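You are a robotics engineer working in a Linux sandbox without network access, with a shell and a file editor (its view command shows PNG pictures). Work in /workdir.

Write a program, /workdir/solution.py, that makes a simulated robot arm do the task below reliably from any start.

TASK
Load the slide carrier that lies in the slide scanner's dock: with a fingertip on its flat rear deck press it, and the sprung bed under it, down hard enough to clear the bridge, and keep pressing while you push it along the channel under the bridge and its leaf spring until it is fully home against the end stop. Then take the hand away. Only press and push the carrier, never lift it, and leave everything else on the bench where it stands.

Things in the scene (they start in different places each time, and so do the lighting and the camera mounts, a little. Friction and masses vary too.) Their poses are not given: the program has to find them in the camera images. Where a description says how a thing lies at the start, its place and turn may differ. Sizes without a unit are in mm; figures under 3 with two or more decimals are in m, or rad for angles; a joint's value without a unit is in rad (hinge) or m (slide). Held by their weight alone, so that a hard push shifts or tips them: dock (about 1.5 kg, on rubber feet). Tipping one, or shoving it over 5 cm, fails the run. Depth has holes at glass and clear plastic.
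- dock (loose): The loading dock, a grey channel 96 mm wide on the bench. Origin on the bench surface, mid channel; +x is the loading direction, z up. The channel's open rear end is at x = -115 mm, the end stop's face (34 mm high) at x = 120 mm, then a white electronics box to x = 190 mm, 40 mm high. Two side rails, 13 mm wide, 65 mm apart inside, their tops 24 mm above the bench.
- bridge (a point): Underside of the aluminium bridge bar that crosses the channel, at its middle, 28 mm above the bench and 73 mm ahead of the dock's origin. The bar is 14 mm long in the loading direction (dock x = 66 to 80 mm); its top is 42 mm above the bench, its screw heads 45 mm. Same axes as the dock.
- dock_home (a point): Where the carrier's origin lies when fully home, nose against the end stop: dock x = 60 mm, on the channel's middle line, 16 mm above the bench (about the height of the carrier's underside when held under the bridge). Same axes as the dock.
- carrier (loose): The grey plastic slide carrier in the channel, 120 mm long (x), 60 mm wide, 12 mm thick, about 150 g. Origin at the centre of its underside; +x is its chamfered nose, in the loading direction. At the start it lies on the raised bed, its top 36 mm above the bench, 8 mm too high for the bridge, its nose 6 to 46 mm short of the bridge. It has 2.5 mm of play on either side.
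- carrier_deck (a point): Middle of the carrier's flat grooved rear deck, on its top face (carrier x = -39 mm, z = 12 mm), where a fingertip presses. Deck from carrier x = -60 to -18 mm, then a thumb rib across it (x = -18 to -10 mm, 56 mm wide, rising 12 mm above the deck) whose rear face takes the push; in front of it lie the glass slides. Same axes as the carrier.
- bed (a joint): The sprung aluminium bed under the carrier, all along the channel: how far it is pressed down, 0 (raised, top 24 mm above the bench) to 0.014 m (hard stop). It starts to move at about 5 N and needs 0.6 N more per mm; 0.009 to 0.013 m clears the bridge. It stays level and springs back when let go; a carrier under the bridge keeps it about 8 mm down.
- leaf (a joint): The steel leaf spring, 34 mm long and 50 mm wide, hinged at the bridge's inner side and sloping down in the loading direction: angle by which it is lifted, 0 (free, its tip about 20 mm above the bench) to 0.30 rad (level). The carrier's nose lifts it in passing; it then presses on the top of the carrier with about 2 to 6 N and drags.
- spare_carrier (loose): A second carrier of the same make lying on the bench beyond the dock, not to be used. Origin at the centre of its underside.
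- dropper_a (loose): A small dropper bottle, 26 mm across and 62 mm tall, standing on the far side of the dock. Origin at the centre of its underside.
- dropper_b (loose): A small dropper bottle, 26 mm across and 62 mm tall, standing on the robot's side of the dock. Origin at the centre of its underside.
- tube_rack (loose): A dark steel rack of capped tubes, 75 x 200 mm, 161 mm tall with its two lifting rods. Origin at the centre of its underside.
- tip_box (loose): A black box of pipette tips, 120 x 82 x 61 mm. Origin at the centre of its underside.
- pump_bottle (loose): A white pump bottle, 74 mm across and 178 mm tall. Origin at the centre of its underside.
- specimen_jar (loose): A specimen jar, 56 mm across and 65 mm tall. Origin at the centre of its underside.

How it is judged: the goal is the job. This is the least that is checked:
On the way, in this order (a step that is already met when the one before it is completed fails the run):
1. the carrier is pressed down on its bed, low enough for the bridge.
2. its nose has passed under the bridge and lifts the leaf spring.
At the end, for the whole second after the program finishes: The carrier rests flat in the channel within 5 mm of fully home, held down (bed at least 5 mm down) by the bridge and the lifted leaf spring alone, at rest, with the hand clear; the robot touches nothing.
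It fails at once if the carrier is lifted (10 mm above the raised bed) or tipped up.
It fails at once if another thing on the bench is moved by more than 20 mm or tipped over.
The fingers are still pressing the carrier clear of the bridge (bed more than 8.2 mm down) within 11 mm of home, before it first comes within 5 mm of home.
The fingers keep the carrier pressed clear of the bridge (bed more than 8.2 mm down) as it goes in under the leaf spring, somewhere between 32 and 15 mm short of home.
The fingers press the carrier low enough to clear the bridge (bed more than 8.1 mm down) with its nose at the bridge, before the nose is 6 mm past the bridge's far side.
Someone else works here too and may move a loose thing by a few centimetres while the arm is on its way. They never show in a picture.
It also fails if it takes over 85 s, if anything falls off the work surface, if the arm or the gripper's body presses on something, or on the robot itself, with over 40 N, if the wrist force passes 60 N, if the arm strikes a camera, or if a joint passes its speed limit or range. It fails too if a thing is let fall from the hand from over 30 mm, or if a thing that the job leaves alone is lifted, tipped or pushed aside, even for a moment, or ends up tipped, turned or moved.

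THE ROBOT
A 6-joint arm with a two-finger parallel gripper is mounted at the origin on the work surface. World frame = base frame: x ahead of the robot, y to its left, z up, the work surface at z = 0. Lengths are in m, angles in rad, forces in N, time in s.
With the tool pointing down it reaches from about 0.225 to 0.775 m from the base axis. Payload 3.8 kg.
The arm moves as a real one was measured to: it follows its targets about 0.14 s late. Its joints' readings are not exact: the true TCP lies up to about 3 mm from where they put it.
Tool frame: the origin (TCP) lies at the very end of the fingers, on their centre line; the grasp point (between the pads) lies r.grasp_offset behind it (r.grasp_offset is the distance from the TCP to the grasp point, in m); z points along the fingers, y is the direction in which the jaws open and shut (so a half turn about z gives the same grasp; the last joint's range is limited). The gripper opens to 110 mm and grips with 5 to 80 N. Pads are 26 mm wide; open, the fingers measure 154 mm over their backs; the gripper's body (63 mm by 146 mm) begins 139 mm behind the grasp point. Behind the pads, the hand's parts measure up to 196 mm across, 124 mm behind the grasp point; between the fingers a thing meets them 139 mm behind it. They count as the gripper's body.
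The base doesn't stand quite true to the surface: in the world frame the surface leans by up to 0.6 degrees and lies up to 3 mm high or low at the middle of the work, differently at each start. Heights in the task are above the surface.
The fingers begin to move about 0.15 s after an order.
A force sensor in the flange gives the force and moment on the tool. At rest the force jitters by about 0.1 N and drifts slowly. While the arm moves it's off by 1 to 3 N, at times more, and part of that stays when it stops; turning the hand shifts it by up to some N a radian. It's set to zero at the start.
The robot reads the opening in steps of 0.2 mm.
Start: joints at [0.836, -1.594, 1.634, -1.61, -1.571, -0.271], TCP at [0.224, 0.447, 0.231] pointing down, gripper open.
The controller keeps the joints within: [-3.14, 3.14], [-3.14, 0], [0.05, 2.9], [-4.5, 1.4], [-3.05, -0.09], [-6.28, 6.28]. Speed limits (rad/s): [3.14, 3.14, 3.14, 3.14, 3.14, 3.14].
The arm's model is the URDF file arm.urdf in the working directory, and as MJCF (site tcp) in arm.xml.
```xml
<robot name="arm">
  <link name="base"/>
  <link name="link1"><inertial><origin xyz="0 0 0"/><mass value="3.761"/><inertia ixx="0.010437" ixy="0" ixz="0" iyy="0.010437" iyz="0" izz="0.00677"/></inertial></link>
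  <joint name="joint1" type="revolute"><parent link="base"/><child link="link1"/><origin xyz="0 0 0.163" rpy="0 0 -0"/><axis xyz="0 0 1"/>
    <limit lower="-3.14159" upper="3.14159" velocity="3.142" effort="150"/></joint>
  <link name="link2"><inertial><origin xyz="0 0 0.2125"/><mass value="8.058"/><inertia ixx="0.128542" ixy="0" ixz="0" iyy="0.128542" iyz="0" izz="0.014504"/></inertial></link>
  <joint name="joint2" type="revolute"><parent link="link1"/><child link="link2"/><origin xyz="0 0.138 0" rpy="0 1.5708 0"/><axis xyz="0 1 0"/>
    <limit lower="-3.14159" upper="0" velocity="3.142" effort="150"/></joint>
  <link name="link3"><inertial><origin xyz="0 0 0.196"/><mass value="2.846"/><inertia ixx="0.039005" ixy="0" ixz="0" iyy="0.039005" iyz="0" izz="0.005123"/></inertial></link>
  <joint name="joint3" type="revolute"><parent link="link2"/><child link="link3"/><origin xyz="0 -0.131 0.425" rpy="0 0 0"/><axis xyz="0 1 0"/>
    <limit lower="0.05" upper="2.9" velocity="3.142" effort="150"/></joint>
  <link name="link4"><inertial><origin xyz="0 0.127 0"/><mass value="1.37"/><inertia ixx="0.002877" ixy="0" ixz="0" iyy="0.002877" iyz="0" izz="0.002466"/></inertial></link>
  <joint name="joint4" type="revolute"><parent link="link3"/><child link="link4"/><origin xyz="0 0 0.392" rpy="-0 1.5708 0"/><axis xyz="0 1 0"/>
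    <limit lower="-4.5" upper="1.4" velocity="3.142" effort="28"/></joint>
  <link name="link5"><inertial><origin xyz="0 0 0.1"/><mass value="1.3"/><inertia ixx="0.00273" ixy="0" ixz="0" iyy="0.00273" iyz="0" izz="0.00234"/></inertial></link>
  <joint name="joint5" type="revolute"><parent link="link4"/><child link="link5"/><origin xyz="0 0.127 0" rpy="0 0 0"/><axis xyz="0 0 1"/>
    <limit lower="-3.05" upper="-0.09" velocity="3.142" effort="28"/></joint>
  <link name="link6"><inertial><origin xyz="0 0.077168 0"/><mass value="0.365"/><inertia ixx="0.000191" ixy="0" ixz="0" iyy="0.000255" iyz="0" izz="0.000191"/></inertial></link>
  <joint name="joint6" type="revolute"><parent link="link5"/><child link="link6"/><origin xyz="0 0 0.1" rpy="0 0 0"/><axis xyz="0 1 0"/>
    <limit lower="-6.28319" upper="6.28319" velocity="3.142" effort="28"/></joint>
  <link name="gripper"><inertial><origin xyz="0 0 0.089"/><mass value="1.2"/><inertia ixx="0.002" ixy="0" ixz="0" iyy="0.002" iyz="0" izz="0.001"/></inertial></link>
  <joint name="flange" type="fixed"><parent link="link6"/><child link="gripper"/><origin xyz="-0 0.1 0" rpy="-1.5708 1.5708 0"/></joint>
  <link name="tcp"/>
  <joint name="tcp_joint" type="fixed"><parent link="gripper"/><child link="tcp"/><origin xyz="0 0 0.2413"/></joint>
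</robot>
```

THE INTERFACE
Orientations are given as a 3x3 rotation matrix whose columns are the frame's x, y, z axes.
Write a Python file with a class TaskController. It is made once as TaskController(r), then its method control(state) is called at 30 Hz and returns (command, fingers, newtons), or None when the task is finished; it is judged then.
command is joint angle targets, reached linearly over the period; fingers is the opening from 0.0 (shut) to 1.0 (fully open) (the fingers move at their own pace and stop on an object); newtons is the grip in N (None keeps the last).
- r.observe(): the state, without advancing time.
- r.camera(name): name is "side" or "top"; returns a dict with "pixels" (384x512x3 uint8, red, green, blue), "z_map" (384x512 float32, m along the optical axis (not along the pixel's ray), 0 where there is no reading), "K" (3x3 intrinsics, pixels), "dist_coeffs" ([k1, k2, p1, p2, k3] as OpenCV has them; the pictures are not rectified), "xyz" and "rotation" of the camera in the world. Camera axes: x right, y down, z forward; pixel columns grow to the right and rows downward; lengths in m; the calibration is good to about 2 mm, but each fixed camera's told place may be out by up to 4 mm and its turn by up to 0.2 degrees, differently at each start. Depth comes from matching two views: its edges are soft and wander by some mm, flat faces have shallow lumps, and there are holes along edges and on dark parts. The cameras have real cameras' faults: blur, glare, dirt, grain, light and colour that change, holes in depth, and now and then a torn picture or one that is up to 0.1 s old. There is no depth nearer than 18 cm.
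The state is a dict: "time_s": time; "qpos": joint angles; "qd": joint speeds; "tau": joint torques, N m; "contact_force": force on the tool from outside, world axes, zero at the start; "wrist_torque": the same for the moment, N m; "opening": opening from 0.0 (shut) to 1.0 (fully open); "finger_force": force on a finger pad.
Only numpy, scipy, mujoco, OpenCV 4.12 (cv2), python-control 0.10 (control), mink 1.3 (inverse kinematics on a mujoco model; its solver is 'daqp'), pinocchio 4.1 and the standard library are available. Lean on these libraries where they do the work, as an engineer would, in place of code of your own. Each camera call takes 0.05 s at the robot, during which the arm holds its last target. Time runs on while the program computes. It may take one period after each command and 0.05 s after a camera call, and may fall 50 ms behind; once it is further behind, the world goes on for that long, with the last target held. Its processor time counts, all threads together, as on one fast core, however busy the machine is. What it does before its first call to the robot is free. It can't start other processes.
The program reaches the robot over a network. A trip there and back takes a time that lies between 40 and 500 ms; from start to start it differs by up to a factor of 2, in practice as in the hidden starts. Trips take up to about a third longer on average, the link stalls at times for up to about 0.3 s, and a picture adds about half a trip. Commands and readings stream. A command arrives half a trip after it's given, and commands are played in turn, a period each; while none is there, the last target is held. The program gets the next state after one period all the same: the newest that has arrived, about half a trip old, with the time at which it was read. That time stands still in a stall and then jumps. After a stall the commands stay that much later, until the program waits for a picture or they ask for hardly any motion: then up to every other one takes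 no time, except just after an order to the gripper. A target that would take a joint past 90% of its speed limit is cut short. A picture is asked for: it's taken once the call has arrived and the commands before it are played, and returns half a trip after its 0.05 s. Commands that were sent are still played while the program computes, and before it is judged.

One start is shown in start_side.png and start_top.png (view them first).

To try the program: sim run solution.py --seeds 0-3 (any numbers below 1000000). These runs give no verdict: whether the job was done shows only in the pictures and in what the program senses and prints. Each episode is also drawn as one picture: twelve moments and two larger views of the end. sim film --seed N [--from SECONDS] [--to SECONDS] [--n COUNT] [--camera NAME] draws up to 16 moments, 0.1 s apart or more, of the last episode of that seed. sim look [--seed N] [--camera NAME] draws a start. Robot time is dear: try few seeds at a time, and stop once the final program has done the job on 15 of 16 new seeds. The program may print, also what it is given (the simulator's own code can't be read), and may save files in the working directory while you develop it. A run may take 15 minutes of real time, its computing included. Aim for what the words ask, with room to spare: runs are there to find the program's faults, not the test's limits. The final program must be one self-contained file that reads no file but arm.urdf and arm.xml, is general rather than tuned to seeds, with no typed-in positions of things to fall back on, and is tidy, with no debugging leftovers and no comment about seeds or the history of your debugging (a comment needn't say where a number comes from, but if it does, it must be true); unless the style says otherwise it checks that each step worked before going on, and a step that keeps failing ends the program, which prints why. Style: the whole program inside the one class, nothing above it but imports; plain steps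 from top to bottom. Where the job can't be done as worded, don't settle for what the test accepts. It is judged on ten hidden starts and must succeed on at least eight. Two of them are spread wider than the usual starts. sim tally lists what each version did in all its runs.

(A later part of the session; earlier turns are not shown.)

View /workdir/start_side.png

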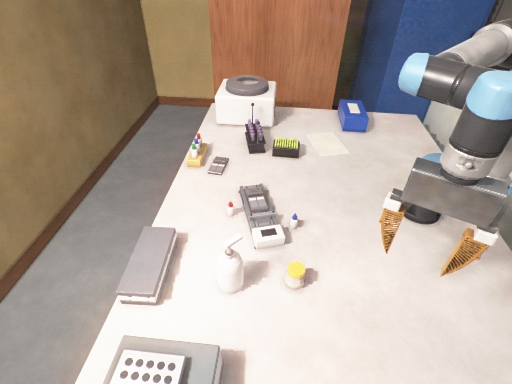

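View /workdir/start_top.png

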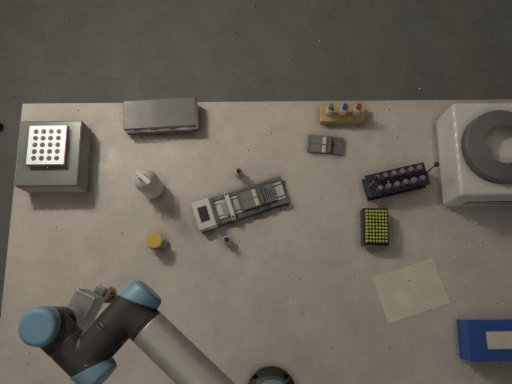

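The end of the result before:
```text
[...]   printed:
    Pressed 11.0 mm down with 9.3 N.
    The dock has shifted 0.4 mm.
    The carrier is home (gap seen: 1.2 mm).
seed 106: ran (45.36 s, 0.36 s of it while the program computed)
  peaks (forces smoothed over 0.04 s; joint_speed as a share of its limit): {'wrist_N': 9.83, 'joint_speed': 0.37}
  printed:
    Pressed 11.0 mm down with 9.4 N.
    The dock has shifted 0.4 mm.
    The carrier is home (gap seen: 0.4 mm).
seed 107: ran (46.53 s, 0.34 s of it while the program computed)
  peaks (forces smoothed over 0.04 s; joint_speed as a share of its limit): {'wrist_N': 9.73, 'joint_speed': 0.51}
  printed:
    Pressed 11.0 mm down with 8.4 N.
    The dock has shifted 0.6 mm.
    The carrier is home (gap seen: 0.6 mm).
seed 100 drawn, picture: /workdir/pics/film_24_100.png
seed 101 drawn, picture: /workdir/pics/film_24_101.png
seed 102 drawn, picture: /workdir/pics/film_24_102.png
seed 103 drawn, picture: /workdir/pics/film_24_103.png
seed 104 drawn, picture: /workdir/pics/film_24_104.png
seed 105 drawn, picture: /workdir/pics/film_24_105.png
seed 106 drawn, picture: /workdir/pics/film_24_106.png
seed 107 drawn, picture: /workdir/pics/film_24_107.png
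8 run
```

```bash
cd /workdir; sim run solution.py --seeds 108-115 | grep -v drawn; cat > sheet.py <<'E'
import cv2,glob
for o,rng in(('a',range(100,108)),('b',range(108,116))):
    t=[]
    for s in rng:
        im=cv2.imread(glob.glob(f'pics/film_*_{s}.png')[0]);a=cv2.resize(im[675+130:675+320,130:450],None,fx=2,fy=2,interpolation=cv2.INTER_CUBIC)
        b=cv2.resize(im[50:190,80:220],(380,380));c=cv2.resize(im[675+100:675+380,760:1040],(380,380));x=cv2.hconcat([a,c]);cv2.putText(x,str(s),(5,25),0,.9,(0,255,255),2);t.append(x)
    cv2.imwrite(f'/tmp/{o}.png',cv2.vconcat([cv2.hconcat(t[i:i+2]) for i in range(0,8,2)]))
E
python3 sheet.py
```

View /tmp/a.png

View /tmp/b.png

```text
seed 108: ran (46.38 s, 0.34 s of it while the program computed)
  peaks (forces smoothed over 0.04 s; joint_speed as a share of its limit): {'wrist_N': 12.21, 'joint_speed': 0.37}
  printed:
    Pressed 11.0 mm down with 10.4 N.
    The dock has shifted 0.3 mm.
    The carrier is home (gap seen: 0.6 mm).
seed 109: ran (44.03 s, 0.32 s of it while the program computed)
  peaks (forces smoothed over 0.04 s; joint_speed as a share of its limit): {'wrist_N': 13.04, 'joint_speed': 0.41}
  printed:
    Pressed 11.0 mm down with 10.6 N.
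    The dock has shifted 0.2 mm.
    The carrier is home (gap seen: 1.4 mm).
seed 110: ran (48.88 s, 0.34 s of it while the program computed)
  peaks (forces smoothed over 0.04 s; joint_speed as a share of its limit): {'wrist_N': 10.95, 'joint_speed': 0.35}
  printed:
    Pressed 11.0 mm down with 9.8 N.
    The dock has shifted 0.0 mm.
    The carrier is home (gap seen: 0.6 mm).
seed 111: ran (48.58 s, 0.34 s of it while the program computed)
  peaks (forces smoothed over 0.04 s; joint_speed as a share of its limit): {'wrist_N': 10.5, 'joint_speed': 0.44}
  printed:
    Pressed 11.0 mm down with 9.5 N.
    The dock has shifted 0.4 mm.
    The carrier is home (gap seen: 1.2 mm).
seed 112: ran (45.99 s, 0.33 s of it while the program computed)
  peaks (forces smoothed over 0.04 s; joint_speed as a share of its limit): {'wrist_N': 14.21, 'joint_speed': 0.27}
  printed:
    Pressed 11.0 mm down with 9.6 N.
    The dock has shifted 0.4 mm.
    The carrier is home (gap seen: -0.6 mm).
seed 113: ran (45.79 s, 0.33 s of it while the program computed)
  peaks (forces smoothed over 0.04 s; joint_speed as a share of its limit): {'wrist_N': 11.14, 'joint_speed': 0.53}
  printed:
    Pressed 11.0 mm down with 9.9 N.
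    The dock has shifted 0.0 mm.
    The carrier is home (gap seen: 0.6 mm).
seed 114: ran (48.48 s, 0.34 s of it while the program computed)
  peaks (forces smoothed over 0.04 s; joint_speed as a share of its limit): {'wrist_N': 10.81, 'joint_speed': 0.46}
  printed:
    Pressed 11.0 mm down with 10.5 N.
    The dock has shifted 0.4 mm.
    The carrier is home (gap seen: -0.0 mm).
seed 115: ran (48.66 s, 0.33 s of it while the program computed)
  peaks (forces smoothed over 0.04 s; joint_speed as a share of its limit): {'wrist_N': 10.37, 'joint_speed': 0.5}
  printed:
    Pressed 11.0 mm down with 10.7 N.
    The dock has shifted 0.6 mm.
    The carrier is home (gap seen: 1.2 mm).
8 run
```

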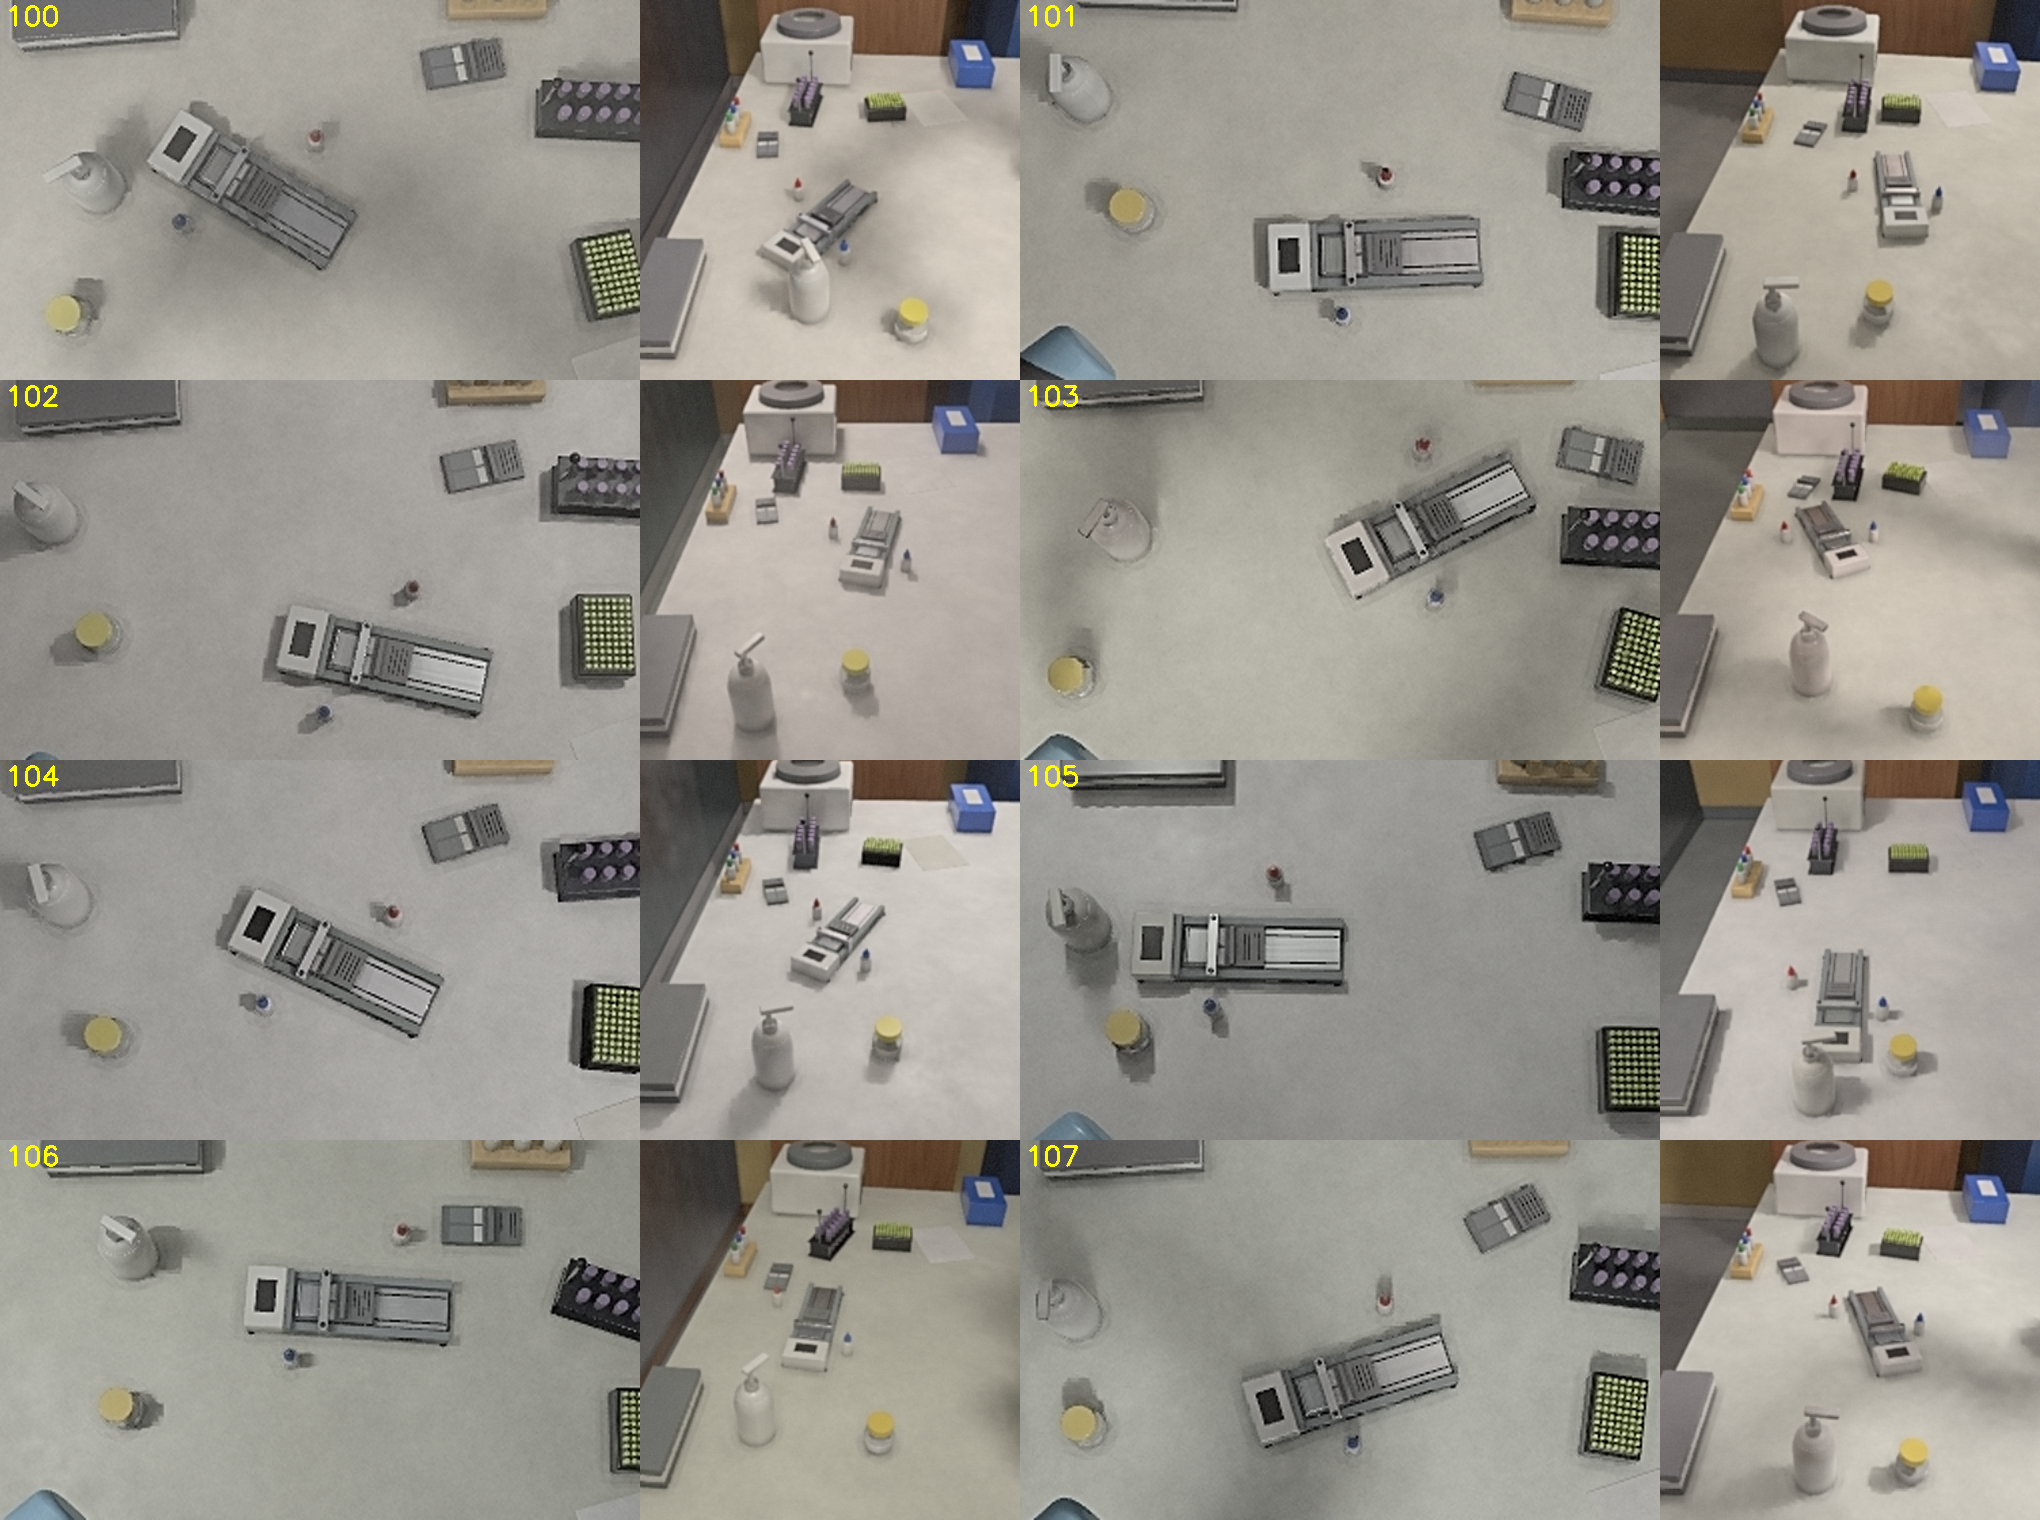

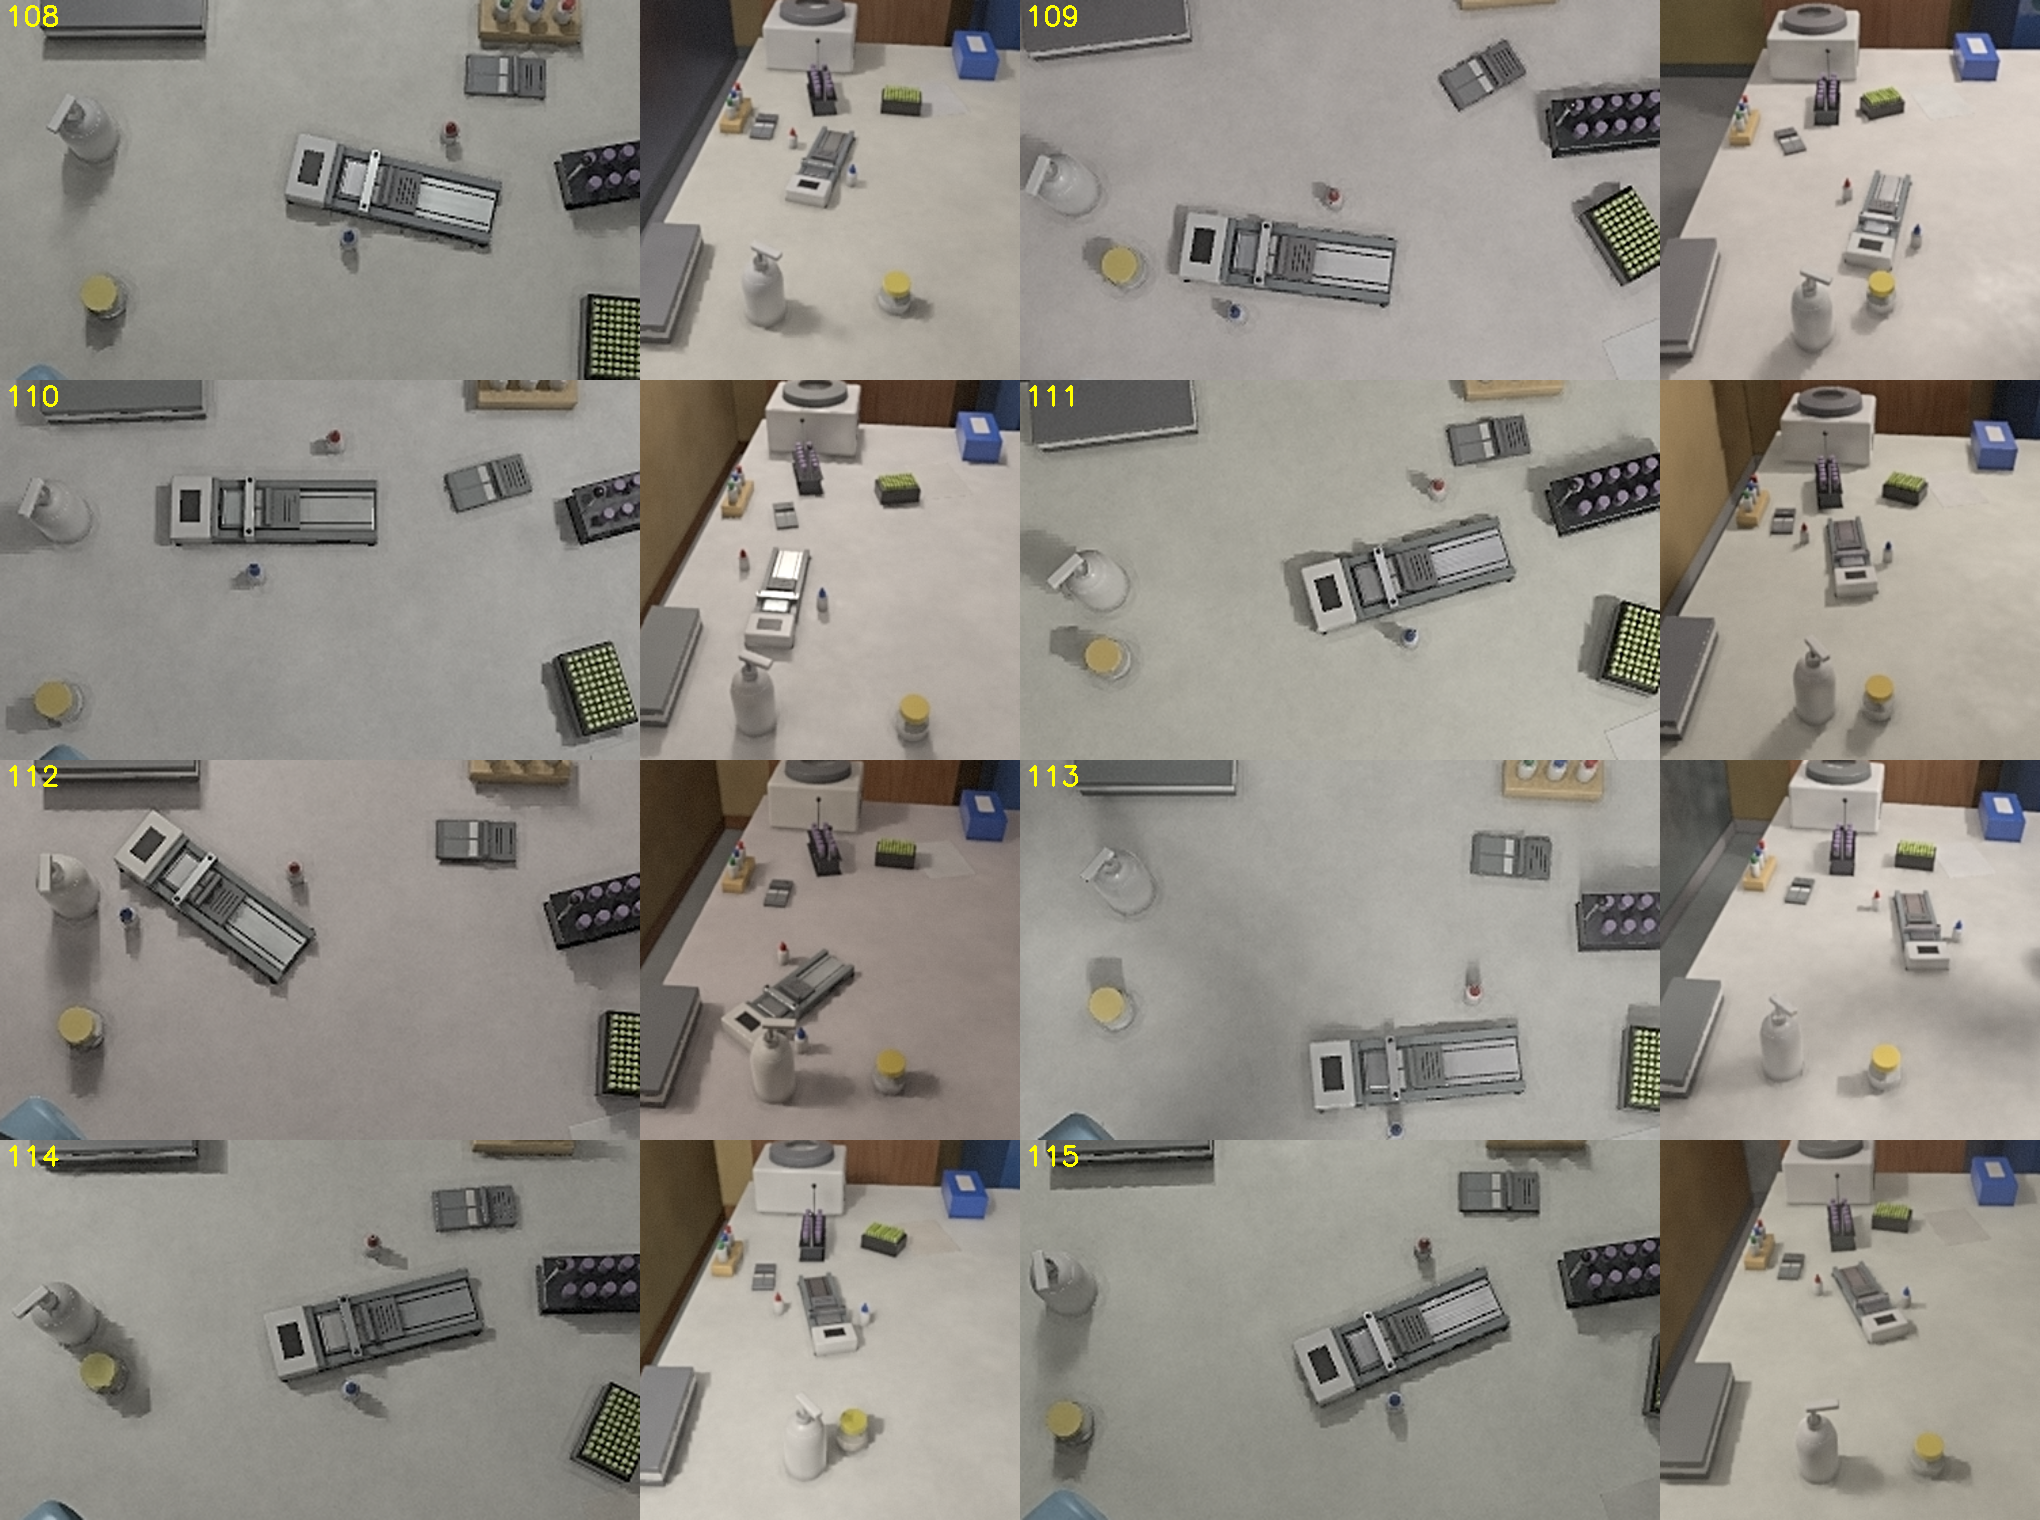

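```bash
cd /workdir; python3 - <<'E'
import cv2,glob
t=[]
for s in range(100,116):
    im=cv2.imread(glob.glob(f'pics/film_*_{s}.png')[0]);d=cv2.convertScaleAbs(cv2.absdiff(im[0:225,0:300],im[450:675,900:1200]),alpha=4);d=cv2.resize(d,(450,338));cv2.putText(d,str(s),(5,60),0,.8,(0,255,255),2);t.append(d)
cv2.imwrite('/tmp/a.png',cv2.vconcat([cv2.hconcat(t[i:i+4]) for i in range(0,16,4)]))
E
sim tally; mkdir -p dev; mv cap.py view.py v2.py v3.py off.py plot.py pv.py sheet.py inj.py dev.py mkdev.sh data dev/; rm -rf __pycache__; md5sum solution.py; ls
```

View /tmp/a.png

```text
version 1, cap.py: 8 runs, on seeds 0-7; peak wrist force 0 N, highest fall 0 mm, largest shift of a thing to be left alone 0 mm
version 2, dev.py: 2 runs, on seeds 0-1; peak wrist force 14 N, highest fall 0 mm, largest shift of a thing to be left alone 0 mm
version 3, dev.py: 4 runs, on seeds 2-5; peak wrist force 12 N, highest fall 0 mm, largest shift of a thing to be left alone 0 mm
version 4, inj.py: 1 runs, on seeds 3; peak wrist force 11 N, highest fall 0 mm, largest shift of a thing to be left alone 0 mm
version 5, inj.py: 1 runs, on seeds 2; peak wrist force 12 N, highest fall 0 mm, largest shift of a thing to be left alone 0 mm
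version 6, solution.py as it stands: 16 runs, on seeds 100-115; peak wrist force 14 N, highest fall 0 mm, largest shift of a thing to be left alone 0 mm
8c07db567fedd77dfedc036208a54beb  solution.py
arm.urdf
arm.xml
dev
pics
solution.py
start_side.png
start_top.png
```

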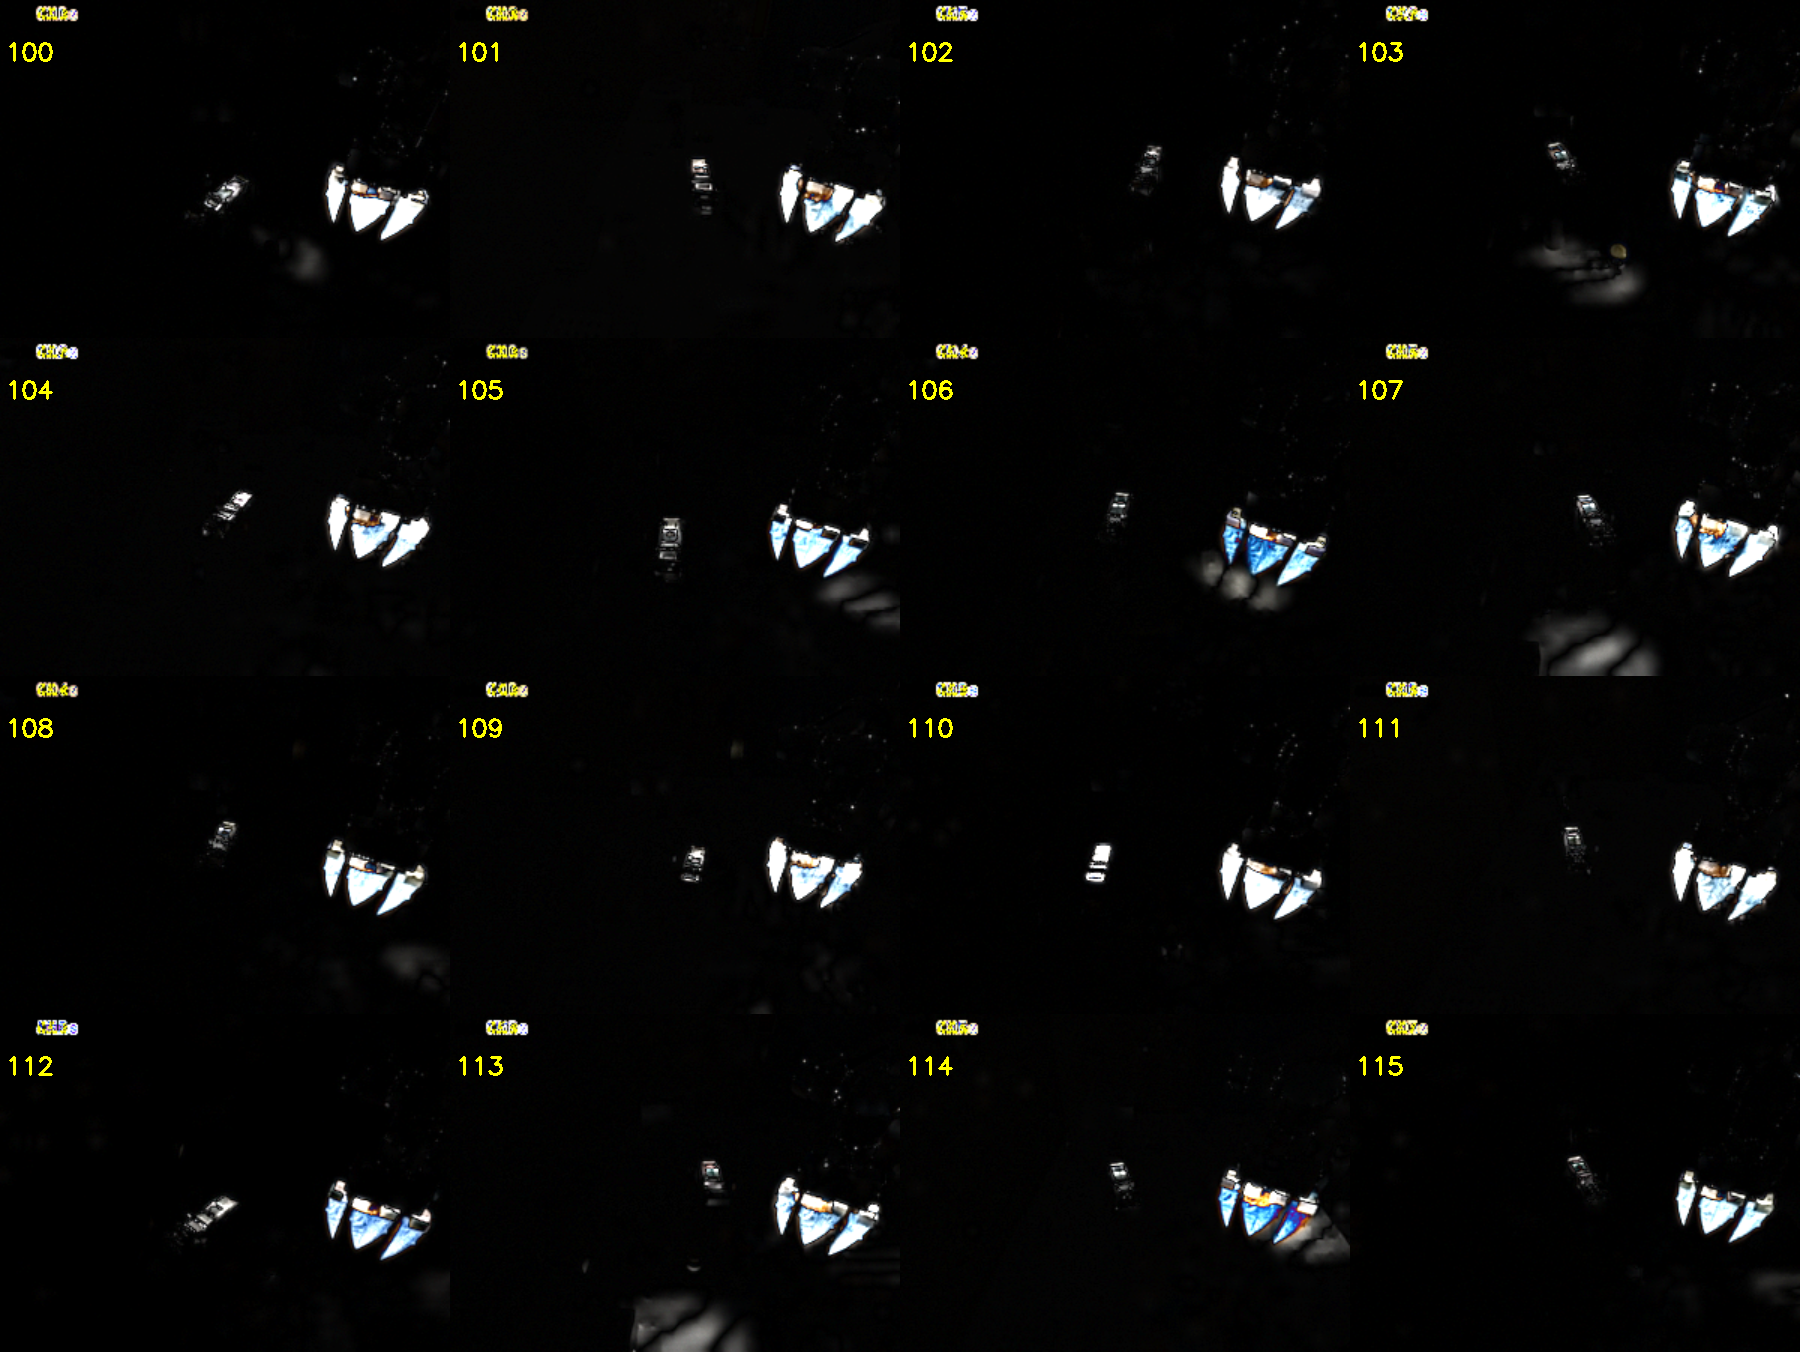

